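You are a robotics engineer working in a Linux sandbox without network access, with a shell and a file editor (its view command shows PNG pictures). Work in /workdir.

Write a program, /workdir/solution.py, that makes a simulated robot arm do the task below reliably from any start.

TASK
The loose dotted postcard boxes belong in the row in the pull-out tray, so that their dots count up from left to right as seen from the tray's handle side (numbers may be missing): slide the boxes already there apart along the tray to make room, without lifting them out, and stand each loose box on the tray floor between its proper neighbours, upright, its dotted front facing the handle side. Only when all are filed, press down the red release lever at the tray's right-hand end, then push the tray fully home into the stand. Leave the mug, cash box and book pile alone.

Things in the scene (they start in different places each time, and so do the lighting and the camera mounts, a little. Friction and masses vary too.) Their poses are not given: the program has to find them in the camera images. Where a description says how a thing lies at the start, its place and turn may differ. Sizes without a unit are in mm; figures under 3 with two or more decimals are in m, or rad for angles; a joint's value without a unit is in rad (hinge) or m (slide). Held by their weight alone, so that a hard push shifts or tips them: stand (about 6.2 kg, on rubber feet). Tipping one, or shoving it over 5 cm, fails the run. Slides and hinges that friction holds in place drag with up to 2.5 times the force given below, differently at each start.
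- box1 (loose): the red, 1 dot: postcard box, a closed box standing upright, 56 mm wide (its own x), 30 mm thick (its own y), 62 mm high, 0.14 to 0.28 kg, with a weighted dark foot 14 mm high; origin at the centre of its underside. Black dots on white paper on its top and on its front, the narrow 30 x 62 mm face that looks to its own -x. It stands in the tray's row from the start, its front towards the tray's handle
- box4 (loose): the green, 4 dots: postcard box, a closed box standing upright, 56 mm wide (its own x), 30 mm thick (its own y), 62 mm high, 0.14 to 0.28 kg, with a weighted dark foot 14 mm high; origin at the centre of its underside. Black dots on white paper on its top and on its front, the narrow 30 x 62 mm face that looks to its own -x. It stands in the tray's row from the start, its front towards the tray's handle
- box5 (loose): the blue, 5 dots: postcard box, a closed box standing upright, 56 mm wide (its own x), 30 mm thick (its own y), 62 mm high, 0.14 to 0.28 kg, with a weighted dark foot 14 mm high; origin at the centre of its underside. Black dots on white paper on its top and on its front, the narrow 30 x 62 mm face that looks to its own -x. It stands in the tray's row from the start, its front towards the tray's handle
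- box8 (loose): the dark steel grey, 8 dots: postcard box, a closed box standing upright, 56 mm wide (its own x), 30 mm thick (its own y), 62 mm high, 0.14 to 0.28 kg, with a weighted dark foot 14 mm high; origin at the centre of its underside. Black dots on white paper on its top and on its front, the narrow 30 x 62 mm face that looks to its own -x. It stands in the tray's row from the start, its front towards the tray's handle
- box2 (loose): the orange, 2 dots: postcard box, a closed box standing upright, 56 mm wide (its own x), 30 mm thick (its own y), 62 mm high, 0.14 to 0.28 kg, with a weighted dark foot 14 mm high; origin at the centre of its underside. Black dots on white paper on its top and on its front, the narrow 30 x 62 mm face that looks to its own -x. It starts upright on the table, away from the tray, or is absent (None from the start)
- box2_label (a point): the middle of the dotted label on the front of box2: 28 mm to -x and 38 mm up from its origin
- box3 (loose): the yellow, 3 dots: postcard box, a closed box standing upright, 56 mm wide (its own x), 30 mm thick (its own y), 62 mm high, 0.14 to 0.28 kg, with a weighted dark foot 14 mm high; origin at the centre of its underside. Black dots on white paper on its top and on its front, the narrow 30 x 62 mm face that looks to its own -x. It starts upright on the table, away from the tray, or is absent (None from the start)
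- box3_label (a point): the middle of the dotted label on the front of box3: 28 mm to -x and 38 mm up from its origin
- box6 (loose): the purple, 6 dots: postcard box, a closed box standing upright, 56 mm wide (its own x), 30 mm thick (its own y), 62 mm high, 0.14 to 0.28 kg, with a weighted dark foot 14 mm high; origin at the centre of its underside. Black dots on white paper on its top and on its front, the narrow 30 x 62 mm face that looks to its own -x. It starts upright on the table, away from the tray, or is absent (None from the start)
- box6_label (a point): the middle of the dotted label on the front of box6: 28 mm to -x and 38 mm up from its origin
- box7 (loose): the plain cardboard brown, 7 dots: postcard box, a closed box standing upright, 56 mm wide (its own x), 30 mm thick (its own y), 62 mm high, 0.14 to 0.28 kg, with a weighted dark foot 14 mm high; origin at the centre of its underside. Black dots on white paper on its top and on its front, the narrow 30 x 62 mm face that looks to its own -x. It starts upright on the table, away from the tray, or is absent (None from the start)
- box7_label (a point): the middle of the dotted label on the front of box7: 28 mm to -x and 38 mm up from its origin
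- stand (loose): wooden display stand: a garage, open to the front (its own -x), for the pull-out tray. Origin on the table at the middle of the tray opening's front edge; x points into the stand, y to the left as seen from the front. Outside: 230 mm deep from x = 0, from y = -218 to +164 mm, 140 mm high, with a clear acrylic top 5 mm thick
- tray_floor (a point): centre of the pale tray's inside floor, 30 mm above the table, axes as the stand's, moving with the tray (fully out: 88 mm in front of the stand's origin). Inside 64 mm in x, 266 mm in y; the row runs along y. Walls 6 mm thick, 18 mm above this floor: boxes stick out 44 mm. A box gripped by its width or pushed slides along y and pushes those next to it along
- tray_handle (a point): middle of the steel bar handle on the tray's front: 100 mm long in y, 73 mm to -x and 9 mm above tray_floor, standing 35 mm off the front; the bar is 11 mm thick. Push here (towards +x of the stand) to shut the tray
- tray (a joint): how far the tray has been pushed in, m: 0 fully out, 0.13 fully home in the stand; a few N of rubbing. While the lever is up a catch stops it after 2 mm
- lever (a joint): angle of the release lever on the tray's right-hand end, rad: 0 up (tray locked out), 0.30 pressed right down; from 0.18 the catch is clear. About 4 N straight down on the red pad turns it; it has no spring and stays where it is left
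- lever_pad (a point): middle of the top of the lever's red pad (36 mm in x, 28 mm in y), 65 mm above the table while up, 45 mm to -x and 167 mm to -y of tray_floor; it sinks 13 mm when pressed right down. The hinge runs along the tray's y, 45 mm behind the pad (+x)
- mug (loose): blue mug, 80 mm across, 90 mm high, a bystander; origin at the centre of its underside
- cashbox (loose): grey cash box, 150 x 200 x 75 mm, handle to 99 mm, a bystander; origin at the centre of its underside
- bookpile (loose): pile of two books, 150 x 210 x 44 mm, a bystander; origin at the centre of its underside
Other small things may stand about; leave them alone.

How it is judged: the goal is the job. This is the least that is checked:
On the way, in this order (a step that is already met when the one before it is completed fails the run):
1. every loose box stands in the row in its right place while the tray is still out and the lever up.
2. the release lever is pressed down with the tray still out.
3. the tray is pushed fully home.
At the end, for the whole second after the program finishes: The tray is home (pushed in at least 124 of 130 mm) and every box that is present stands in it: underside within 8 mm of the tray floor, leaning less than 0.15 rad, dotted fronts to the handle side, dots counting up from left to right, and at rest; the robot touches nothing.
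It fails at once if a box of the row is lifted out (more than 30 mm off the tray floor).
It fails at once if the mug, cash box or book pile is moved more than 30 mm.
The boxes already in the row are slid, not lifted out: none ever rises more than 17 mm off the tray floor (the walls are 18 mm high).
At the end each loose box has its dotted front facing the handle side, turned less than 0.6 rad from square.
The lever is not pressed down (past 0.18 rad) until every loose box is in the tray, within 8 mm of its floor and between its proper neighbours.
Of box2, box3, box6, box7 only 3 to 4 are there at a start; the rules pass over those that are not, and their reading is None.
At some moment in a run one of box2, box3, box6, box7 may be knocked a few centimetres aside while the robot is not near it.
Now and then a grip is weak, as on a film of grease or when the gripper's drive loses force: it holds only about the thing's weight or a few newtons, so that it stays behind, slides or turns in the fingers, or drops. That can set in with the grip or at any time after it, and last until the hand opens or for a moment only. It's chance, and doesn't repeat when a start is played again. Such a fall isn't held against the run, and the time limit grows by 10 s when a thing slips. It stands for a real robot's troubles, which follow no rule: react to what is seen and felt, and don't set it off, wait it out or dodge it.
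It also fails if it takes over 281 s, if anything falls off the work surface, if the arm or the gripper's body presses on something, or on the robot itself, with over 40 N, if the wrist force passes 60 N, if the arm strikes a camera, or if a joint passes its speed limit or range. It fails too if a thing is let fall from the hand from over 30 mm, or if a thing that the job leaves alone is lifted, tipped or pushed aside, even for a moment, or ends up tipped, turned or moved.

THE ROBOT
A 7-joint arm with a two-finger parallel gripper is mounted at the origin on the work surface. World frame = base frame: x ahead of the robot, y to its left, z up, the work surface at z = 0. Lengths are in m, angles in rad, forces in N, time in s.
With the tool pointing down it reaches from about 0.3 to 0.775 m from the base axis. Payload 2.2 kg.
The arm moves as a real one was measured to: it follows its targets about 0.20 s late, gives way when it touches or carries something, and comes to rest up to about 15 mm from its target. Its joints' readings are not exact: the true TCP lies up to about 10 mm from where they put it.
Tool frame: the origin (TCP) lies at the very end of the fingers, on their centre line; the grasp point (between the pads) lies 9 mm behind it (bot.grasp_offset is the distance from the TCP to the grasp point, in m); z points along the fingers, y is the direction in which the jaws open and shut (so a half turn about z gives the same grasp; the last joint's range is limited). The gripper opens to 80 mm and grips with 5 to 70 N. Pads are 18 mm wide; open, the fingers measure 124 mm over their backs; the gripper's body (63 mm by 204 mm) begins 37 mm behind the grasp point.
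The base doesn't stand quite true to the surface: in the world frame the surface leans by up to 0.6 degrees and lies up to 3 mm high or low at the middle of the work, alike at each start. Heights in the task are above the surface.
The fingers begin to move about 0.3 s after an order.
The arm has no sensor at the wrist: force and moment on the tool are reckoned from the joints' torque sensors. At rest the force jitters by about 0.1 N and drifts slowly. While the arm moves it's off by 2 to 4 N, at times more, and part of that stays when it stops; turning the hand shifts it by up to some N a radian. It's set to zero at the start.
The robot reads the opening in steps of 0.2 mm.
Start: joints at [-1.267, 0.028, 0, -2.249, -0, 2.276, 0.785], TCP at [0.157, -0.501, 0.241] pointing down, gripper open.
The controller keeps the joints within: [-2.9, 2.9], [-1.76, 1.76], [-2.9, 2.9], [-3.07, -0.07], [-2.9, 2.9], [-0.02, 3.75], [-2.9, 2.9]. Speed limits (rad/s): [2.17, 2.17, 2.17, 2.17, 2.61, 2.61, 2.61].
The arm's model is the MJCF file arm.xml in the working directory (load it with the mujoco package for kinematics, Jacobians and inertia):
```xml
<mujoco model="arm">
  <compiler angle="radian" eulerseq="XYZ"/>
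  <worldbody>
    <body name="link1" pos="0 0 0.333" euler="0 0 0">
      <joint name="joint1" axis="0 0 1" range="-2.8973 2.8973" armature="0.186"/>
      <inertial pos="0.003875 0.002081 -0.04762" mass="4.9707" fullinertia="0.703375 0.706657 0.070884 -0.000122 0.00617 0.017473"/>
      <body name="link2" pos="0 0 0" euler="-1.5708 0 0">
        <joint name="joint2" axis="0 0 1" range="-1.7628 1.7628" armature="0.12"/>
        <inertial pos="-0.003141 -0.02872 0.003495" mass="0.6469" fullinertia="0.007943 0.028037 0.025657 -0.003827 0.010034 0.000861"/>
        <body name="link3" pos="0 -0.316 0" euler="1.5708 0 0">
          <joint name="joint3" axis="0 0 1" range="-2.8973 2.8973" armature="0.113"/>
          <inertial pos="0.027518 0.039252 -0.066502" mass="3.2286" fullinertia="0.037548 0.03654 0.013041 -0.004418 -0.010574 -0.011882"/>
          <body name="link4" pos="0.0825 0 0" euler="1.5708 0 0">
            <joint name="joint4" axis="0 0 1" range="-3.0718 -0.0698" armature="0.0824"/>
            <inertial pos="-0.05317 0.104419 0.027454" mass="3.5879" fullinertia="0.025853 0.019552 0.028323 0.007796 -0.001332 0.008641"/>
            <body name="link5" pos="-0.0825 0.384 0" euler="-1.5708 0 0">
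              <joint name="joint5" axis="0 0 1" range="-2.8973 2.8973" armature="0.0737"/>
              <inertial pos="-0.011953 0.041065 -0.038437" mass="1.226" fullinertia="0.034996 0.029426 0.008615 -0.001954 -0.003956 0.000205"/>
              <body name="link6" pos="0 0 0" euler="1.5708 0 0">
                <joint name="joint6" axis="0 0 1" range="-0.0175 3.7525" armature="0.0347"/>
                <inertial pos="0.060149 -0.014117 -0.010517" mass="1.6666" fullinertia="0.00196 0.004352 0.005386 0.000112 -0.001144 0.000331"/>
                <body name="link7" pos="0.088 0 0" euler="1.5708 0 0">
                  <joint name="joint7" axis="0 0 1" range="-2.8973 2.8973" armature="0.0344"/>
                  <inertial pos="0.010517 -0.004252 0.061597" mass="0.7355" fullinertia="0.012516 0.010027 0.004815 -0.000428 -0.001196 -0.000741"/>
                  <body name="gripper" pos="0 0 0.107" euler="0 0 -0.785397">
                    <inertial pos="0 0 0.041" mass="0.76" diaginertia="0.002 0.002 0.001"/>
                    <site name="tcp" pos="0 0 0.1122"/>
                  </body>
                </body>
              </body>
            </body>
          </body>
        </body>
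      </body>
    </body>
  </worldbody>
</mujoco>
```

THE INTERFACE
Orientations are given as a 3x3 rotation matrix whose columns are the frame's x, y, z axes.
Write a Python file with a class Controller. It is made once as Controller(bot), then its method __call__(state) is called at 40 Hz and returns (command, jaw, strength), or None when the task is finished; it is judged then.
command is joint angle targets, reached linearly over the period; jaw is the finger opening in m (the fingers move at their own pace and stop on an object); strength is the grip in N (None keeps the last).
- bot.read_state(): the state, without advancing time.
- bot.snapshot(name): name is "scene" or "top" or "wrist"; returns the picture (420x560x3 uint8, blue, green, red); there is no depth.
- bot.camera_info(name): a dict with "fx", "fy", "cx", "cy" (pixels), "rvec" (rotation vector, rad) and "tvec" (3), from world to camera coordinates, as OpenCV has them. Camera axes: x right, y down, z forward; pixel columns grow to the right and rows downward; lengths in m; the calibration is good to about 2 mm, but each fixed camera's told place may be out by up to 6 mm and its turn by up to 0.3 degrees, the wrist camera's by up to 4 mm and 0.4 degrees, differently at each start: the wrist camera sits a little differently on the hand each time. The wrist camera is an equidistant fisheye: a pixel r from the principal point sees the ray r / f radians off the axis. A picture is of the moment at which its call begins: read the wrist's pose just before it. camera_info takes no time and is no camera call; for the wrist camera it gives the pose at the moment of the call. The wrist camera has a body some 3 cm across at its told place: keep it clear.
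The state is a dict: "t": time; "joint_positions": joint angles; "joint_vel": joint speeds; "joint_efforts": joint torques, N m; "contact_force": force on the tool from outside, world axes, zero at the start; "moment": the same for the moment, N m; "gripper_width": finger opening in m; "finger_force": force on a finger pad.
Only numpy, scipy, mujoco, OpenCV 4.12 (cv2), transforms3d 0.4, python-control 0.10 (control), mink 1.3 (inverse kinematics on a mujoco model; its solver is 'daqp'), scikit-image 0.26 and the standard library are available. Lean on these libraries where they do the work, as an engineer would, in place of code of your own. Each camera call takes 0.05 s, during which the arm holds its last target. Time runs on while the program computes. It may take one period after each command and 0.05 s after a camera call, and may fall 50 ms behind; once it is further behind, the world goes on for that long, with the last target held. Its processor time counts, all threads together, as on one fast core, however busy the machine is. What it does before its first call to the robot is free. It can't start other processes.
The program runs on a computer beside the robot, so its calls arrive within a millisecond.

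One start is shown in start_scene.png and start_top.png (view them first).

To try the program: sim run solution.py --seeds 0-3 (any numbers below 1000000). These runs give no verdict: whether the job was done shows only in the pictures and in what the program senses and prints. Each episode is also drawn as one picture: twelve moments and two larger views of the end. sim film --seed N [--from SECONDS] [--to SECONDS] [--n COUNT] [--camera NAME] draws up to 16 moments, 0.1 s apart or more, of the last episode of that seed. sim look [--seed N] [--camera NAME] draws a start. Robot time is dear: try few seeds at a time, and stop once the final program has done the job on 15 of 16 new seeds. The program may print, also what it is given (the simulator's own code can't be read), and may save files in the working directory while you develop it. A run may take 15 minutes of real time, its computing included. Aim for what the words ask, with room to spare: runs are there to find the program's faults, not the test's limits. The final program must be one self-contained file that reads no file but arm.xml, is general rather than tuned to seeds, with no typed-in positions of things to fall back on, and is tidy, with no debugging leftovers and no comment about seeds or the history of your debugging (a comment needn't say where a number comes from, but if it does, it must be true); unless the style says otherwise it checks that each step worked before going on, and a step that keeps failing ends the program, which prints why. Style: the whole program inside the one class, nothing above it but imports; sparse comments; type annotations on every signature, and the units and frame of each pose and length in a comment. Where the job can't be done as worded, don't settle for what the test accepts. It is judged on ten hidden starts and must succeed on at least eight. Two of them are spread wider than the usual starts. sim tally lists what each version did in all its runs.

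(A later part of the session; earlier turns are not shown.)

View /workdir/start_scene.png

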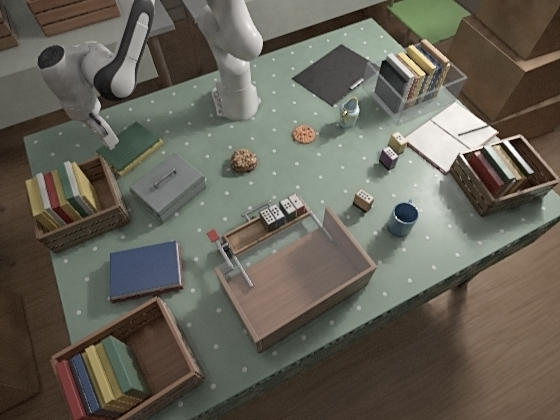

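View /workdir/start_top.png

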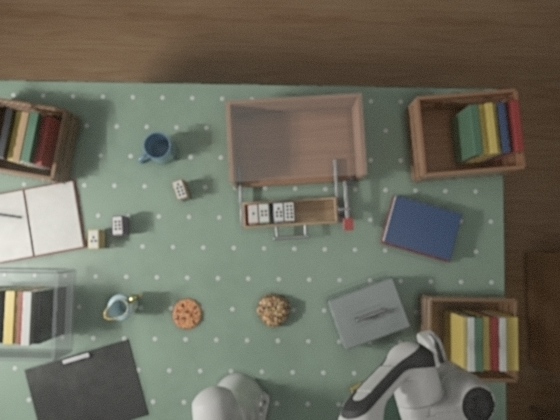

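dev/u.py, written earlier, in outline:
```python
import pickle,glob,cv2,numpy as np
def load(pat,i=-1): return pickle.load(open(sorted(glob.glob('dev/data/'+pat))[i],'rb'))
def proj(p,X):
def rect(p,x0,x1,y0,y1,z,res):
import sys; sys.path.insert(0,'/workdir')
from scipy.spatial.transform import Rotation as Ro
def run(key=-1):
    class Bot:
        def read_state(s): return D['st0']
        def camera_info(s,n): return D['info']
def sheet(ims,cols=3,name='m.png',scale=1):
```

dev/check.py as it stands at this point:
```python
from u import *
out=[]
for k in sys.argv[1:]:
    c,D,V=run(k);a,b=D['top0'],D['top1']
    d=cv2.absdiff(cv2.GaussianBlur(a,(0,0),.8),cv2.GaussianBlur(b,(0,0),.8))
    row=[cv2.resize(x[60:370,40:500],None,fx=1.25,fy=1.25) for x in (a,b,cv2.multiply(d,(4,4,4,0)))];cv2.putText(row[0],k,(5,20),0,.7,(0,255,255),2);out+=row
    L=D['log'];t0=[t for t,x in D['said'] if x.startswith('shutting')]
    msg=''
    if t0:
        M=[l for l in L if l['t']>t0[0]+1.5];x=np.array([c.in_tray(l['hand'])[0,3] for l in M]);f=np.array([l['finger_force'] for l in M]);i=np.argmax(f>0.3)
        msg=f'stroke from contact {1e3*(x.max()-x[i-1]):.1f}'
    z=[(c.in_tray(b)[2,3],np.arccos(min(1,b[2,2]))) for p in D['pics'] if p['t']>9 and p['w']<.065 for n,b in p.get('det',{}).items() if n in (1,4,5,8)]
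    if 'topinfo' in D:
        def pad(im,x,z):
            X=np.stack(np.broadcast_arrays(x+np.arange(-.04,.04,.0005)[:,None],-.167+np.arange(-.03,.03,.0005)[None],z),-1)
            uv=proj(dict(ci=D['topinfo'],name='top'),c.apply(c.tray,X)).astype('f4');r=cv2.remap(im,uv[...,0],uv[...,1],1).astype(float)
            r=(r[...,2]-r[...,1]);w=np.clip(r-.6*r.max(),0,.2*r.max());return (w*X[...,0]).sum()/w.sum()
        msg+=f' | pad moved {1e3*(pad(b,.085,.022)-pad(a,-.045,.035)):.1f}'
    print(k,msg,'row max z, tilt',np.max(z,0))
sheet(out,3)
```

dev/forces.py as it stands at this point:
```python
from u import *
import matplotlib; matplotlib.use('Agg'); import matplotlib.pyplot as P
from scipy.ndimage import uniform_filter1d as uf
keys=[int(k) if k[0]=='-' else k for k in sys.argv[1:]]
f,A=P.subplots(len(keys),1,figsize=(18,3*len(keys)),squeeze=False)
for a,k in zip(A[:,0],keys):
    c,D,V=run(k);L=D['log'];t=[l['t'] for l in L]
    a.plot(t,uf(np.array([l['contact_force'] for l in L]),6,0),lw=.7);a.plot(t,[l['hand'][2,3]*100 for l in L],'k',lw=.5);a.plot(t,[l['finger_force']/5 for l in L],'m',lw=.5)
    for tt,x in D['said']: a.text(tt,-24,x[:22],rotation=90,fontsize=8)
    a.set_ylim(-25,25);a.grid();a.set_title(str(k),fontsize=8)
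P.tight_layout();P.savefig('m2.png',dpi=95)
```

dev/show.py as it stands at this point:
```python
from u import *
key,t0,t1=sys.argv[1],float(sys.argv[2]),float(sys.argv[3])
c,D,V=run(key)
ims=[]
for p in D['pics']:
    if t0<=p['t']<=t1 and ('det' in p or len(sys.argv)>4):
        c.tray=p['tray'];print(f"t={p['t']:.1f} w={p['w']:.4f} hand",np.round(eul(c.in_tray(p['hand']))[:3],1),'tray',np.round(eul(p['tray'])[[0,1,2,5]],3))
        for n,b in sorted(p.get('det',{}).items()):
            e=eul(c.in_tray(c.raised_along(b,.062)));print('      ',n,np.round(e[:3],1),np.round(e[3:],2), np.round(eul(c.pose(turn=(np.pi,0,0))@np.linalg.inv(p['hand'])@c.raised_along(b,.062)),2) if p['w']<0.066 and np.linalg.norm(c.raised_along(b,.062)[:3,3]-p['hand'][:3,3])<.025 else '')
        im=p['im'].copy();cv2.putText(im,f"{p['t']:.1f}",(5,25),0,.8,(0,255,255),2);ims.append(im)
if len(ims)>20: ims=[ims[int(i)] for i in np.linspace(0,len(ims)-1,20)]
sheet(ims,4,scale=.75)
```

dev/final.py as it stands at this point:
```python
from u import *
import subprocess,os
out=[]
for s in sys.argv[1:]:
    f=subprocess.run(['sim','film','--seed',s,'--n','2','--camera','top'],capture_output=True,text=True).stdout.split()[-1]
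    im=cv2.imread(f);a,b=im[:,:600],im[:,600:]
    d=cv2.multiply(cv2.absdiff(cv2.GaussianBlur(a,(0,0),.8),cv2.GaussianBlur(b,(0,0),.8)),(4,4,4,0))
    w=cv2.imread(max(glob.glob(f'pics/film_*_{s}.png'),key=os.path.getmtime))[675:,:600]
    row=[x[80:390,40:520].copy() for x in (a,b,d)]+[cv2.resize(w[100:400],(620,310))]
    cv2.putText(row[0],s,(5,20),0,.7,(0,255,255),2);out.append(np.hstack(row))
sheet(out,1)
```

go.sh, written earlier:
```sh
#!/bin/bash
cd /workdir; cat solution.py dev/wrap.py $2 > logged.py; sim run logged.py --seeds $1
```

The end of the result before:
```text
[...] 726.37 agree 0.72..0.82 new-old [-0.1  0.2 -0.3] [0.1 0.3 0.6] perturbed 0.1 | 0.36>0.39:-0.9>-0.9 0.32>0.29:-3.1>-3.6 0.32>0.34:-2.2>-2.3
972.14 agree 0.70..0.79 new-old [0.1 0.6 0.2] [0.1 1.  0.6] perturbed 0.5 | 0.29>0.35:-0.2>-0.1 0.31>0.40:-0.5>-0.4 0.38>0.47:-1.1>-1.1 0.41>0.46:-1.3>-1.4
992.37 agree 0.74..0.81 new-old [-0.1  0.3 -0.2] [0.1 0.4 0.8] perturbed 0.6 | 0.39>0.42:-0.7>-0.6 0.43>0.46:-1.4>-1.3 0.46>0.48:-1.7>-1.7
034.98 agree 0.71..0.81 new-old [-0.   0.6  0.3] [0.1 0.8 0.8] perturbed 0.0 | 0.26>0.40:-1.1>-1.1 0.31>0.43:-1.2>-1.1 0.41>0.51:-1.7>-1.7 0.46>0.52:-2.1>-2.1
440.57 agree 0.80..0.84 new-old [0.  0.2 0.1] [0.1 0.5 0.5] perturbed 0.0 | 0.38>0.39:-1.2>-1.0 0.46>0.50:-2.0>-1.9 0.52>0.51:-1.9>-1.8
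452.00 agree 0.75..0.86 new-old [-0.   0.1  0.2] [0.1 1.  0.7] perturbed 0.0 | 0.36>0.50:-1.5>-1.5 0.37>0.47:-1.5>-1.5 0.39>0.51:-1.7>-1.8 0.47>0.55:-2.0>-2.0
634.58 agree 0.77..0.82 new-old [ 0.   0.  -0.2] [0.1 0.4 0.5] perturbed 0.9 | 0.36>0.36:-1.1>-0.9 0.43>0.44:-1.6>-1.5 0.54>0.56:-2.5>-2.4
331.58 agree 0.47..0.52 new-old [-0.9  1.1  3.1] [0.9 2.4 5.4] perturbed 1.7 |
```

```bash
cd /workdir && cat > dev/v.py <<'EOF'
from u import *
import itertools
for f in sorted(glob.glob('dev/data/r_*'))[12:]:
    k=f[-10:-4];c,D,V=run(k);S=[];n=0
    for p,v in zip(D['pics'],V):
        if 'det' not in p: continue
        h=np.linalg.inv(p['tray'])@p['hand'];c.view=v
        if abs(h[2,3]-.2)<.006 and np.linalg.norm(h[:2,3])<.08:
            n+=1
            if n>1 and k not in('679.38','331.58'): break
            c.tray=c.at_height(p['tray'],np.median([c.raised_along(p['det'][n],.062)[2,3] for n in c.ROW if n in p['det']])-.062)
            c.fit_tray((0,1,5),(-.008,0,.008),.4);t=c.tray
            for x,y,a in itertools.product((-.006,.006),(-.011,.011),(-.025,.025)):
                c.tray=t@c.pose((x,y,0),(0,0,a));c.fit_tray((0,1,5),(-.008,0,.008),.4);e=eul(np.linalg.inv(t)@c.tray)
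                if np.linalg.norm(e[:2])>2.5: print(k,round(p['t']),(x,y,a),np.round(e[[0,1,5]],3))
EOF
python dev/v.py 2>&1 | grep -v -i warn
```

```bash
cd /workdir && sed -i 's/product((-.006,.006),(-.011,.011),(-.025,.025))/product((-.007,.007),(-.01,.01),(-.03,.03))/; s/\[12:\]:/[17:18]:/' dev/v.py && sed -i "s/if n>1 and k not in.*/pass/; s/;t=c.tray$/;t=c.tray;print(k,np.round(eul(np.linalg.inv(p['tray'])@t),3))/" dev/v.py && python dev/v.py 2>&1 | grep -v -i warn
```

```text
679.38 [-1.681 11.825 -0.133 -0.     0.     0.015]
679.38 [-0.239  0.976  2.344  0.     0.     0.001]
679.38 [ 0.239  0.057 -0.381 -0.     0.    -0.   ]
679.38 [-0.073  0.222 -0.059  0.     0.    -0.001]
679.38 [-0.205 -0.031 -1.292  0.     0.    -0.002]
679.38 [ 0.364  0.477  0.488  0.     0.    -0.   ]
```

```bash
cd /workdir && awk 'length>120' solution.py; ./go.sh 411; k=$(ls -t dev/data | head -1 | tail -c 11 | head -c 6); python dev/check.py $k; python dev/forces.py $k; cp m.png m3.png; python dev/show.py $k 0 200 | grep -E "^t=|^ +3 " | grep -B1 -E "^ +3 " | grep -v '^--' | head -50
```

View /workdir/m3.png

View /workdir/m2.png

```text
seed 411: ran (116.07 s, 4.8 s of it while the program computed)
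  peaks (forces smoothed over 0.04 s; joint_speed as a share of its limit): {'wrist_N': 28.92, 'joint_speed': 0.57}
  printed:
       8.6 s  loose boxes: [2, 3, 6, 7]
       8.6 s  sliding box 4 by -93 mm
      20.5 s  filing box 2
      36.2 s  filing box 3
      54.4 s  sliding box 5 by +84 mm
      66.4 s  filing box 6
      82.9 s  filing box 7
      99.4 s  pressing the lever
     103.9 s  the pad sank 14 mm
     103.9 s  shutting the tray
     112.5 s  the tray is 130 mm in
     114.3 s  done
    dev/data/r_1799224686.60.pkl mount [1.4 0.7 1.6]
seed 411 drawn, picture: /workdir/pics/film_55_411.png
1 run
686.60 stroke from contact 130.2 | pad moved 130.1 row max z, tilt [0.0018 0.0272]
t=4.6 w=0.0800 hand [448.8 216.3 299. ] tray [0. 0. 0. 0.]
       3 [533.  404.   67.4] [ 0.34 -0.21 -0.59] 
t=5.8 w=0.0800 hand [329.1 373.9 298.9] tray [0. 0. 0. 0.]
       3 [524.3 408.6  83.3] [ 0.07  0.14 -0.44] 
t=38.6 w=0.0779 hand [-26.3 386.9  86. ] tray [576.047  24.275  32.053   0.073]
       3 [-60.4 395.7  27.9] [ 0.    0.   -0.57] 
t=40.6 w=0.0779 hand [-61.2 393.2  78.4] tray [576.047  24.275  32.053   0.073]
       3 [-59.9 396.7  29.1] [ 0.    0.   -0.56] 
t=44.4 w=0.0558 hand [-60.4 395.4 125.6] tray [576.047  24.275  32.053   0.073]
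       3 [-58.9 396.8 141.3] [ 0.   -0.02 -0.56] [ 1.95 -0.53 15.72  0.   -0.01 -1.57]
t=48.2 w=0.0558 hand [ -9.7  -7.2 123.7] tray [576.047  24.275  32.053   0.073]
       3 [-12.4  -5.  139.2] [-0.01 -0.22  0.  ] [ 2.1  -0.51 15.8  -0.   -0.01 -1.57]
t=50.8 w=0.0558 hand [-9.6 -4.8 50. ] tray [574.787  24.182  32.053   0.073]
       3 [-12.4  -2.7  65.6] [-0.   -0.22 -0.  ] [ 2.1  -0.5  15.81 -0.   -0.01 -1.57]
t=52.5 w=0.0779 hand [-10.4  -4.4  89.1] tray [574.787  24.182  32.053   0.073]
       3 [ 1.4 -2.4 61.1] [ 0.    0.   -0.02] 
t=54.1 w=0.0779 hand [ -4.4  39.  201.1] tray [574.787  24.182  32.053   0.073]
       3 [ 3.  -6.2 57.8] [ 0.    0.   -0.03] 
t=56.2 w=0.0779 hand [  0.2 -89.1  96.3] tray [576.311  24.196  32.147   0.073]
       3 [-0.2 -1.9 57.9] [-0.01 -0.05 -0.02] 
t=64.6 w=0.0779 hand [ -4.3  39.2 201.1] tray [576.311  24.196  32.147   0.073]
       3 [ 3.1 55.9 56.4] [ 0.    0.   -0.01] 
t=82.6 w=0.0779 hand [ -4.3  40.5 200.7] tray [574.823  24.45   30.537   0.066]
       3 [ 4.7 56.2 58.6] [ 0.  0. -0.] 
t=99.1 w=0.0779 hand [ -4.2  40.6 200.2] tray [575.638  23.264  30.756   0.067]
       3 [ 4.  57.3 57.9] [ 0.    0.   -0.01]
```

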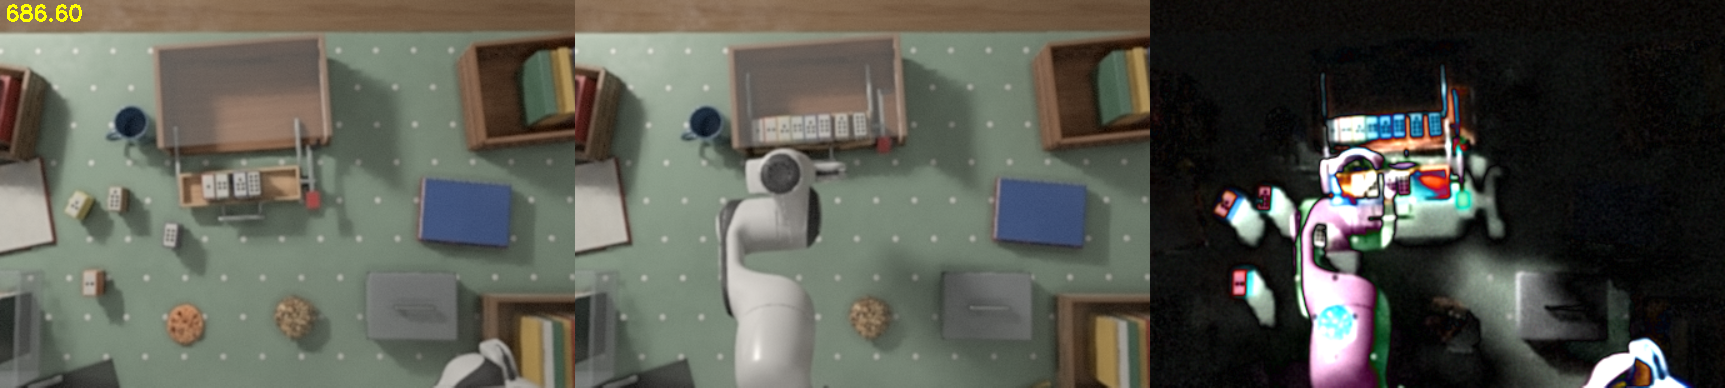

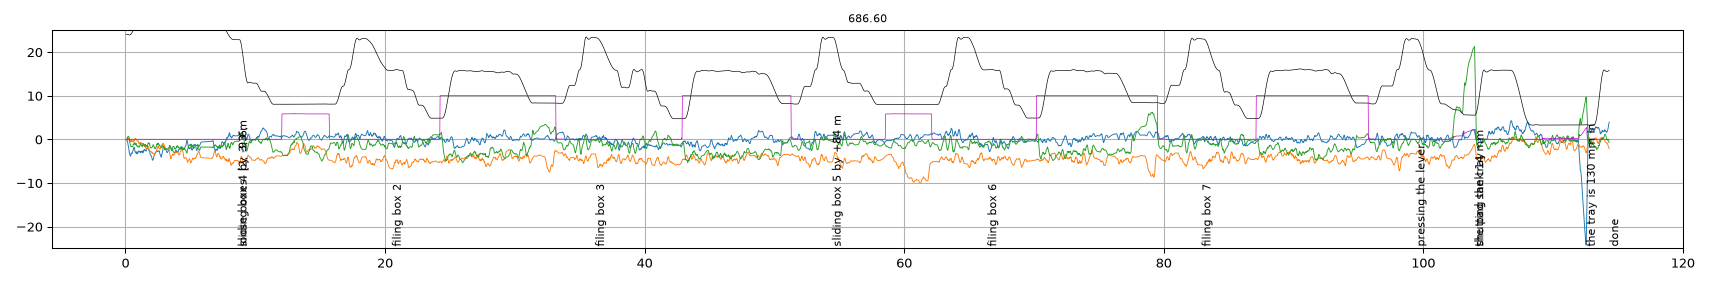

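```bash
cd /workdir && cat > dev/v.py <<'EOF'
from u import *
for f in sorted(glob.glob('dev/data/r_*'))[3:]:
    k=f[-10:-4];c,D,V=run(k);t0=D['said'][0][0];M={}
    W=[v for p,v in zip(D['pics'],V) if p['hand'][2,3]>.28 and p['t']<=t0]
    for i,v in enumerate(W):
        white,cam=c.whiteness(v.image),v.hand@c.mount
        for n,cor in c.read_labels(white):
            if n in c.LOOSE:
                a=[c.fit_label(white,n,c.raised_along(l,-.062),(2,1.5,1.5),range(6) if j else (0,1,2,5))[1] for j,l in enumerate(c.first_guesses(cor,cam))]
                M.setdefault(n,[]).append(f'{a[0]*100:.0f}'+(f'/{max(a)*100:.0f}' if max(a)>a[0]+.04 else ''))
    print(k,len(W),*[f'{n}: '+' '.join(m) for n,m in sorted(M.items())],sep=' | ')
EOF
python dev/v.py 2>&1 | grep -v -i warn
```

```text
262.68 | 4 | 2: 85/90 97 56/96 | 6: 97 96 51/88 | 7: 95 97 97
272.90 | 4 | 2: 98 98 49/92 | 3: 80 73/79 96 | 6: 98 96 97 | 7: 97 98 46/91 74/84
278.12 | 4 | 2: 96 96 98 | 3: 94 92 86 | 7: 95 98
308.23 | 4 | 2: 97 98 48/92 | 3: 79 79 78/93 | 6: 96 97 97
559.84 | 7 | 2: 92 99 96 47/92 98 92 95 | 3: 91 97 98 98 93 | 6: 95 97 97 45/86 96 49/92 98
575.29 | 4 | 2: 98 98 48/92 | 3: 71/82 89 | 6: 93 97 97 | 7: 96 97
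871.63 | 4 | 2: 98 98 48/92 | 3: 71/82 89 | 6: 93 97 97 | 7: 96 97
896.01 | 7 | 2: 92 99 96 47/92 98 91/97 95 | 3: 91 97 98 98 93 | 6: 95 97 97 45/86 97 52/91 99
042.56 | 7 | 2: 92 99 96 47/92 98 92/97 95 | 3: 91 97 98 98 94 | 6: 95 97 97 45/86 97 51/91 99
382.60 | 4 | 2: 85 96 98 | 3: 89 74/82 97 | 6: 97 98 | 7: 98 96
390.14 | 4 | 2: 97 98 53/95 67/94 | 3: 85 91 59/91 | 6: 97 97 97 51/89 | 7: 92 97 96 50/87
425.77 | 4 | 2: 89 98 56/95 | 3: 82 93 81/88 53/83 | 6: 96 96 96 55/90 | 7: 93 92 97
428.26 | 4 | 2: 89 99 97 55/95 | 3: 72 80/85 | 6: 92 96 | 7: 96 97 49/86
661.25 | 7 | 2: 96 97 98 97 80/88 | 6: 97 98 97 58/86 97 47/87 96 96 | 7: 96 96 98 91
679.38 | 7 | 2: 92 97 98 96 86/93 | 3: 78/89 87 86 | 6: 95 93 96 98 98
690.50 | 4 | 2: 96 97 99 39/92 | 3: 81/93 90 | 6: 96 96 96 | 7: 92 97
726.37 | 7 | 3: 80 68/83 75/82 83/94 | 6: 94 98 92 96 98 96 | 7: 97 97 97 97
832.13 | 7 | 2: 94 98 98 53/94 98 99 88/92 | 6: 96 97 47/90 96 52/86 96 98 | 7: 88/92 96 97 97 97
972.14 | 4 | 2: 97 98 51/87 | 3: 79 77/83 79/86 | 6: 93 98 97 47/85 | 7: 93 97 98
992.37 | 7 | 3: 80 68/83 75/82 82/94 | 6: 94 98 92 96 98 96 | 7: 97 97 97 97
034.98 | 4 | 2: 91 98 98 50/95 | 3: 98 86/92 51/87 | 6: 94 92 | 7: 95 97 96
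440.57 | 7 | 2: 94 98 98 53/94 98 99 87/92 | 6: 96 97 47/90 96 52/86 97 98 | 7: 88/92 96 97 97 97
452.00 | 4 | 2: 91 98 98 50/95 | 3: 98 86/92 51/87 | 6: 94 92 | 7: 95 97 96
634.58 | 7 | 2: 94 98 98 53/95 98 96 | 3: 74/84 89 53/89 88 73/84 | 6: 95 97 51/89 64/86 97 53/90 98 92
331.58 | 4 | 2: 90 97 98 | 3: 74/85 72/82 | 6: 97 97 97 97 | 7: 93 97 96
686.60 | 4 | 2: 90 97 98 | 3: 74/85 72/82 | 6: 97 97 97 97 | 7: 93 97 96
```

```bash
cd /workdir && md5sum solution.py && sim run solution.py --seeds 412-415; python dev/final.py 412 413 414 415
```

View /workdir/m.png

```text
256f9afaa00f3faed90c56e233e6bdd2  solution.py
seed 412: ran (123.38 s, 5.13 s of it while the program computed)
  peaks (forces smoothed over 0.04 s; joint_speed as a share of its limit): {'wrist_N': 26.45, 'joint_speed': 0.5}
  printed:
       8.6 s  loose boxes: [2, 3, 6, 7]
       8.6 s  sliding box 4 by -137 mm
      22.2 s  filing box 2
      37.5 s  filing box 3
      56.0 s  sliding box 5 by +81 mm
      67.6 s  filing box 6
      73.2 s  box 6 slipped or stuck
      75.5 s  filing box 6
      90.2 s  filing box 7
     107.5 s  pressing the lever
     111.7 s  the pad sank 11 mm
     111.7 s  shutting the tray
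     120.3 s  the tray is 131 mm in
     122.1 s  done
seed 413: ran (117.79 s, 4.69 s of it while the program computed)
  peaks (forces smoothed over 0.04 s; joint_speed as a share of its limit): {'wrist_N': 32.07, 'joint_speed': 0.48}
  printed:
       9.2 s  loose boxes: [2, 3, 6, 7]
       9.2 s  sliding box 4 by -125 mm
      19.9 s  filing box 2
      36.9 s  filing box 3
      54.9 s  sliding box 5 by +82 mm
      67.1 s  filing box 6
      83.7 s  filing box 7
     101.3 s  pressing the lever
     106.0 s  the pad sank 13 mm
     106.0 s  shutting the tray
     114.7 s  the tray is 130 mm in
     116.5 s  done
seed 414: ran (118.05 s, 4.9 s of it while the program computed)
  peaks (forces smoothed over 0.04 s; joint_speed as a share of its limit): {'wrist_N': 28.31, 'joint_speed': 0.56}
  printed:
       8.9 s  loose boxes: [2, 3, 6, 7]
       8.9 s  sliding box 4 by -140 mm
      20.1 s  filing box 2
      36.6 s  filing box 3
      52.6 s  sliding box 5 by +83 mm
      66.2 s  filing box 6
      83.4 s  filing box 7
     101.3 s  pressing the lever
     106.0 s  the pad sank 13 mm
     106.0 s  shutting the tray
     115.0 s  the tray is 130 mm in
     116.8 s  done
seed 415: ran (127.4 s, 5.4 s of it while the program computed)
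  peaks (forces smoothed over 0.04 s; joint_speed as a share of its limit): {'wrist_N': 30.29, 'joint_speed': 0.52}
  printed:
       9.0 s  loose boxes: [2, 3, 6, 7]
       9.0 s  sliding box 4 by -131 mm
      20.0 s  filing box 2
      38.1 s  filing box 3
      55.2 s  sliding box 5 by +77 mm
      65.2 s  sliding box 8 by -7 mm
      73.7 s  filing box 6
      92.4 s  filing box 7
     111.0 s  pressing the lever
     115.7 s  the pad sank 12 mm
     115.7 s  shutting the tray
     124.3 s  the tray is 131 mm in
     126.1 s  done
seed 412 drawn, picture: /workdir/pics/film_59_412.png
seed 413 drawn, picture: /workdir/pics/film_59_413.png
seed 414 drawn, picture: /workdir/pics/film_59_414.png
seed 415 drawn, picture: /workdir/pics/film_59_415.png
4 run
```

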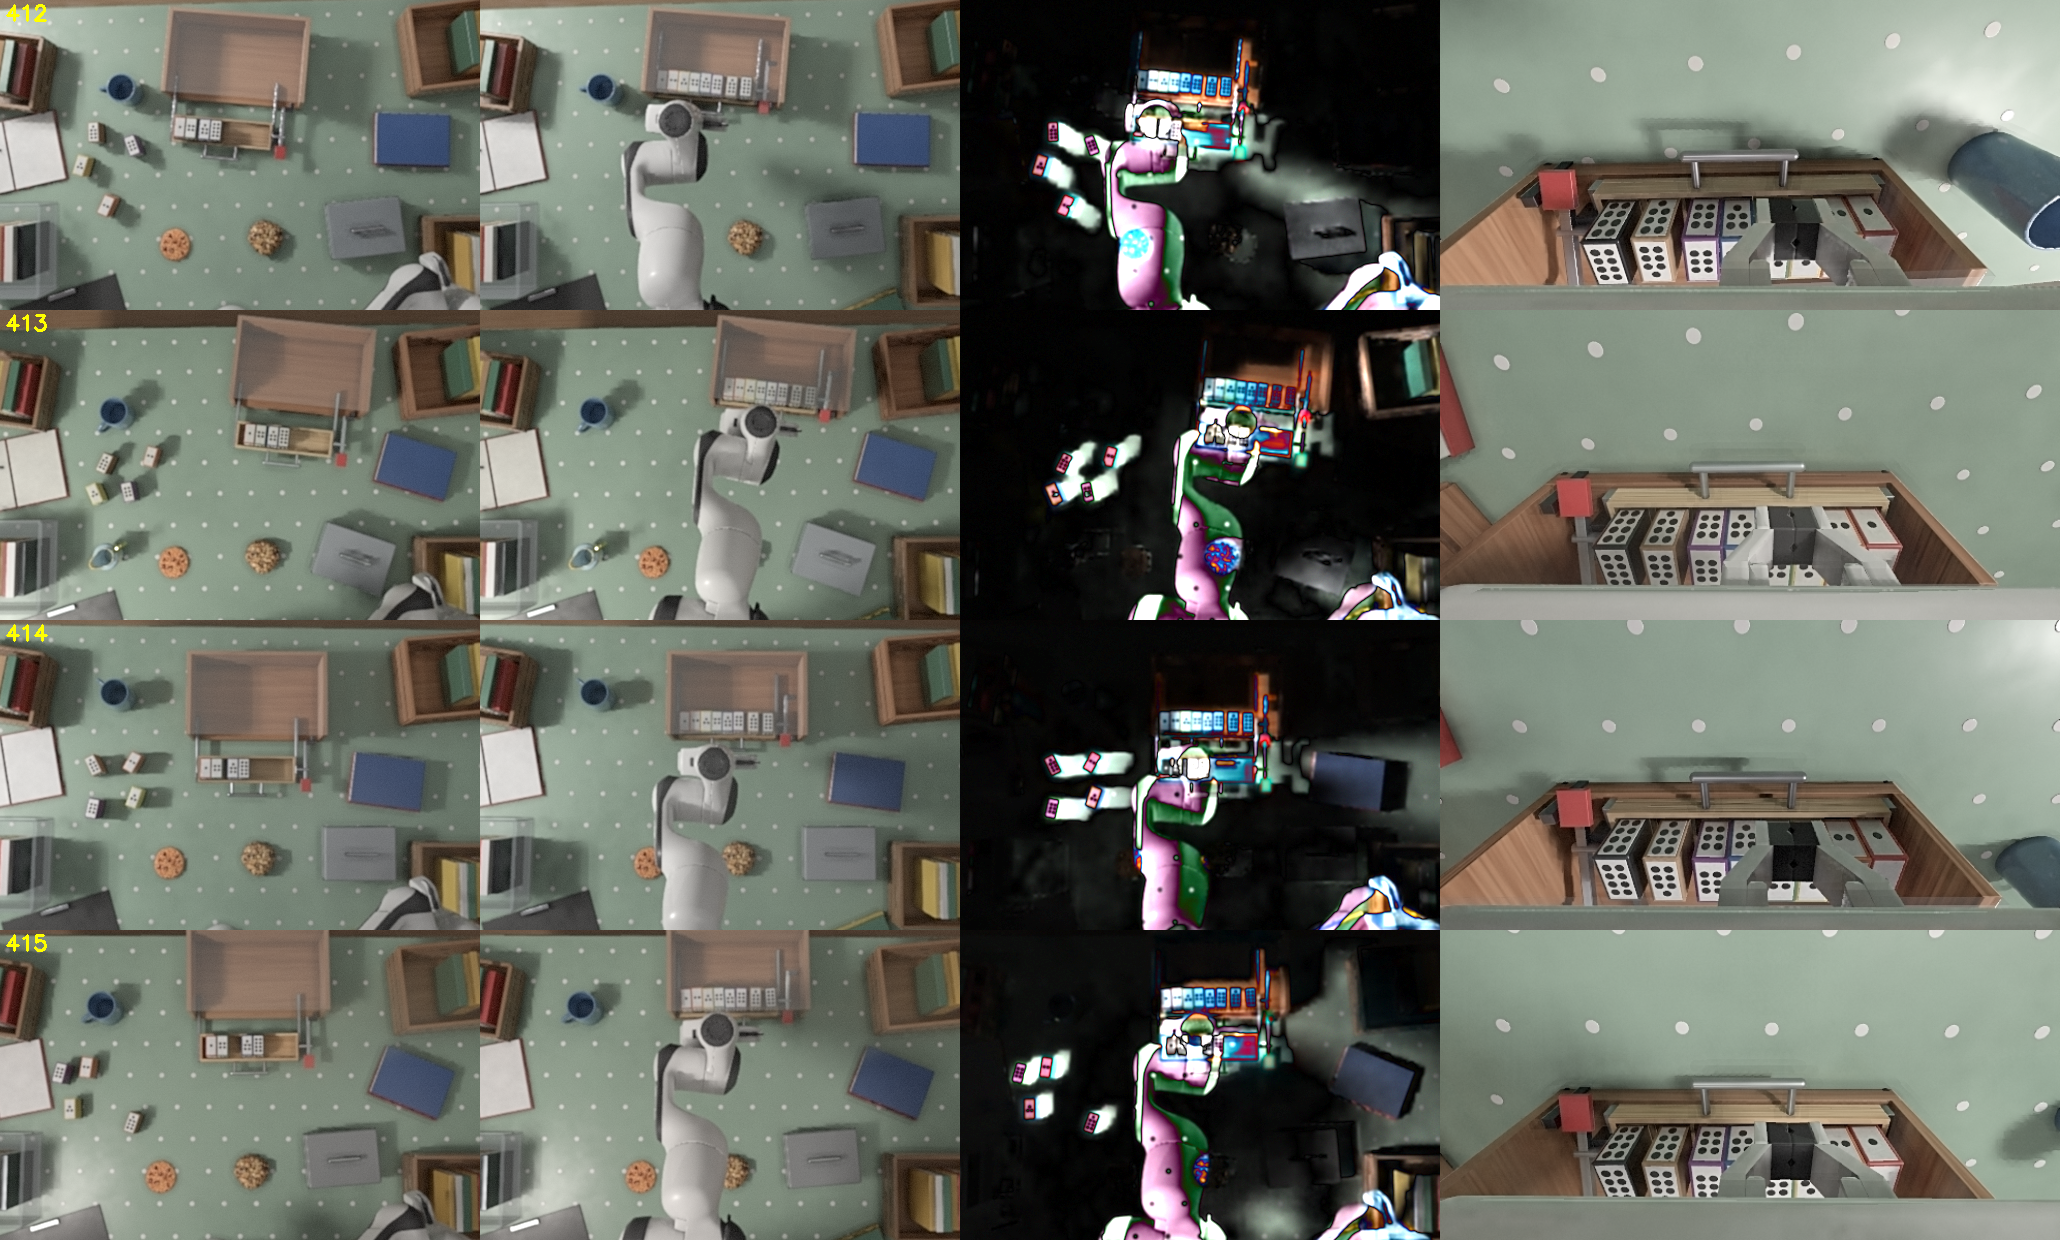

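```bash
cd /workdir && python - <<'EOF'
import cv2,glob,numpy as np
im=cv2.imread(sorted(glob.glob('pics/part_*_413.png'))[-1]);a,b=im[:,:600],im[:,600:]
g=lambda x:np.log(cv2.cvtColor(x[80:200,425:530],cv2.COLOR_BGR2GRAY).astype('f4')+5)
print('crate shift, px',cv2.phaseCorrelate(g(a),g(b),cv2.createHanningWindow((105,120),cv2.CV_32F)))
EOF
sim run solution.py --seeds 416-419; python dev/final.py 416 417 418 419
```

View /workdir/m.png

```text
crate shift, px ((-0.04678439727947392, -0.04391541628277906), 0.6850359038070396)
seed 416: ran (111.0 s, 4.4 s of it while the program computed)
  peaks (forces smoothed over 0.04 s; joint_speed as a share of its limit): {'wrist_N': 28.07, 'joint_speed': 0.59}
  printed:
      13.4 s  loose boxes: [2, 3, 6]
      13.4 s  sliding box 4 by -123 mm
      24.8 s  filing box 2
      29.4 s  looking for box 2
      30.8 s  filing box 2
      48.8 s  filing box 3
      64.8 s  sliding box 5 by +83 mm
      78.3 s  filing box 6
      94.5 s  pressing the lever
      99.0 s  the pad sank 14 mm
      99.0 s  shutting the tray
     107.8 s  the tray is 131 mm in
     109.7 s  done
seed 417: ran (118.16 s, 4.21 s of it while the program computed)
  peaks (forces smoothed over 0.04 s; joint_speed as a share of its limit): {'wrist_N': 26.39, 'joint_speed': 0.52}
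  printed:
      13.3 s  loose boxes: [3, 6, 7]
      13.3 s  sliding box 1 by +78 mm
      24.2 s  filing box 3
      41.0 s  sliding box 8 by -61 mm
      52.0 s  sliding box 5 by +51 mm
      62.6 s  filing box 6
      82.8 s  filing box 7
     101.9 s  pressing the lever
     106.4 s  the pad sank 13 mm
     106.4 s  shutting the tray
     115.1 s  the tray is 131 mm in
     116.9 s  done
seed 418: ran (115.45 s, 4.65 s of it while the program computed)
  peaks (forces smoothed over 0.04 s; joint_speed as a share of its limit): {'wrist_N': 25.52, 'joint_speed': 0.54}
  printed:
       8.7 s  loose boxes: [2, 3, 6, 7]
       8.7 s  sliding box 4 by -133 mm
      20.6 s  filing box 2
      35.6 s  filing box 3
      52.9 s  sliding box 5 by +81 mm
      63.7 s  filing box 6
      82.7 s  filing box 7
      99.3 s  pressing the lever
     103.5 s  the pad sank 10 mm
     103.5 s  shutting the tray
     112.3 s  the tray is 131 mm in
     114.2 s  done
seed 419: ran (116.82 s, 4.97 s of it while the program computed)
  peaks (forces smoothed over 0.04 s; joint_speed as a share of its limit): {'wrist_N': 30.24, 'joint_speed': 0.42}
  printed:
      13.3 s  loose boxes: [2, 3, 6]
      13.3 s  sliding box 4 by -90 mm
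      18.1 s  box 4 slipped or stuck after 8 mm
      21.1 s  sliding box 4 by -90 mm
      31.0 s  filing box 2
      50.1 s  filing box 3
      65.1 s  sliding box 5 by +81 mm
      76.1 s  filing box 6
      91.6 s  sliding box 1 by +0 mm
     100.0 s  pressing the lever
     104.6 s  the pad sank 11 mm
     104.6 s  shutting the tray
     113.7 s  the tray is 130 mm in
     115.5 s  done
seed 416 drawn, picture: /workdir/pics/film_63_416.png
seed 417 drawn, picture: /workdir/pics/film_63_417.png
seed 418 drawn, picture: /workdir/pics/film_63_418.png
seed 419 drawn, picture: /workdir/pics/film_63_419.png
4 run
```

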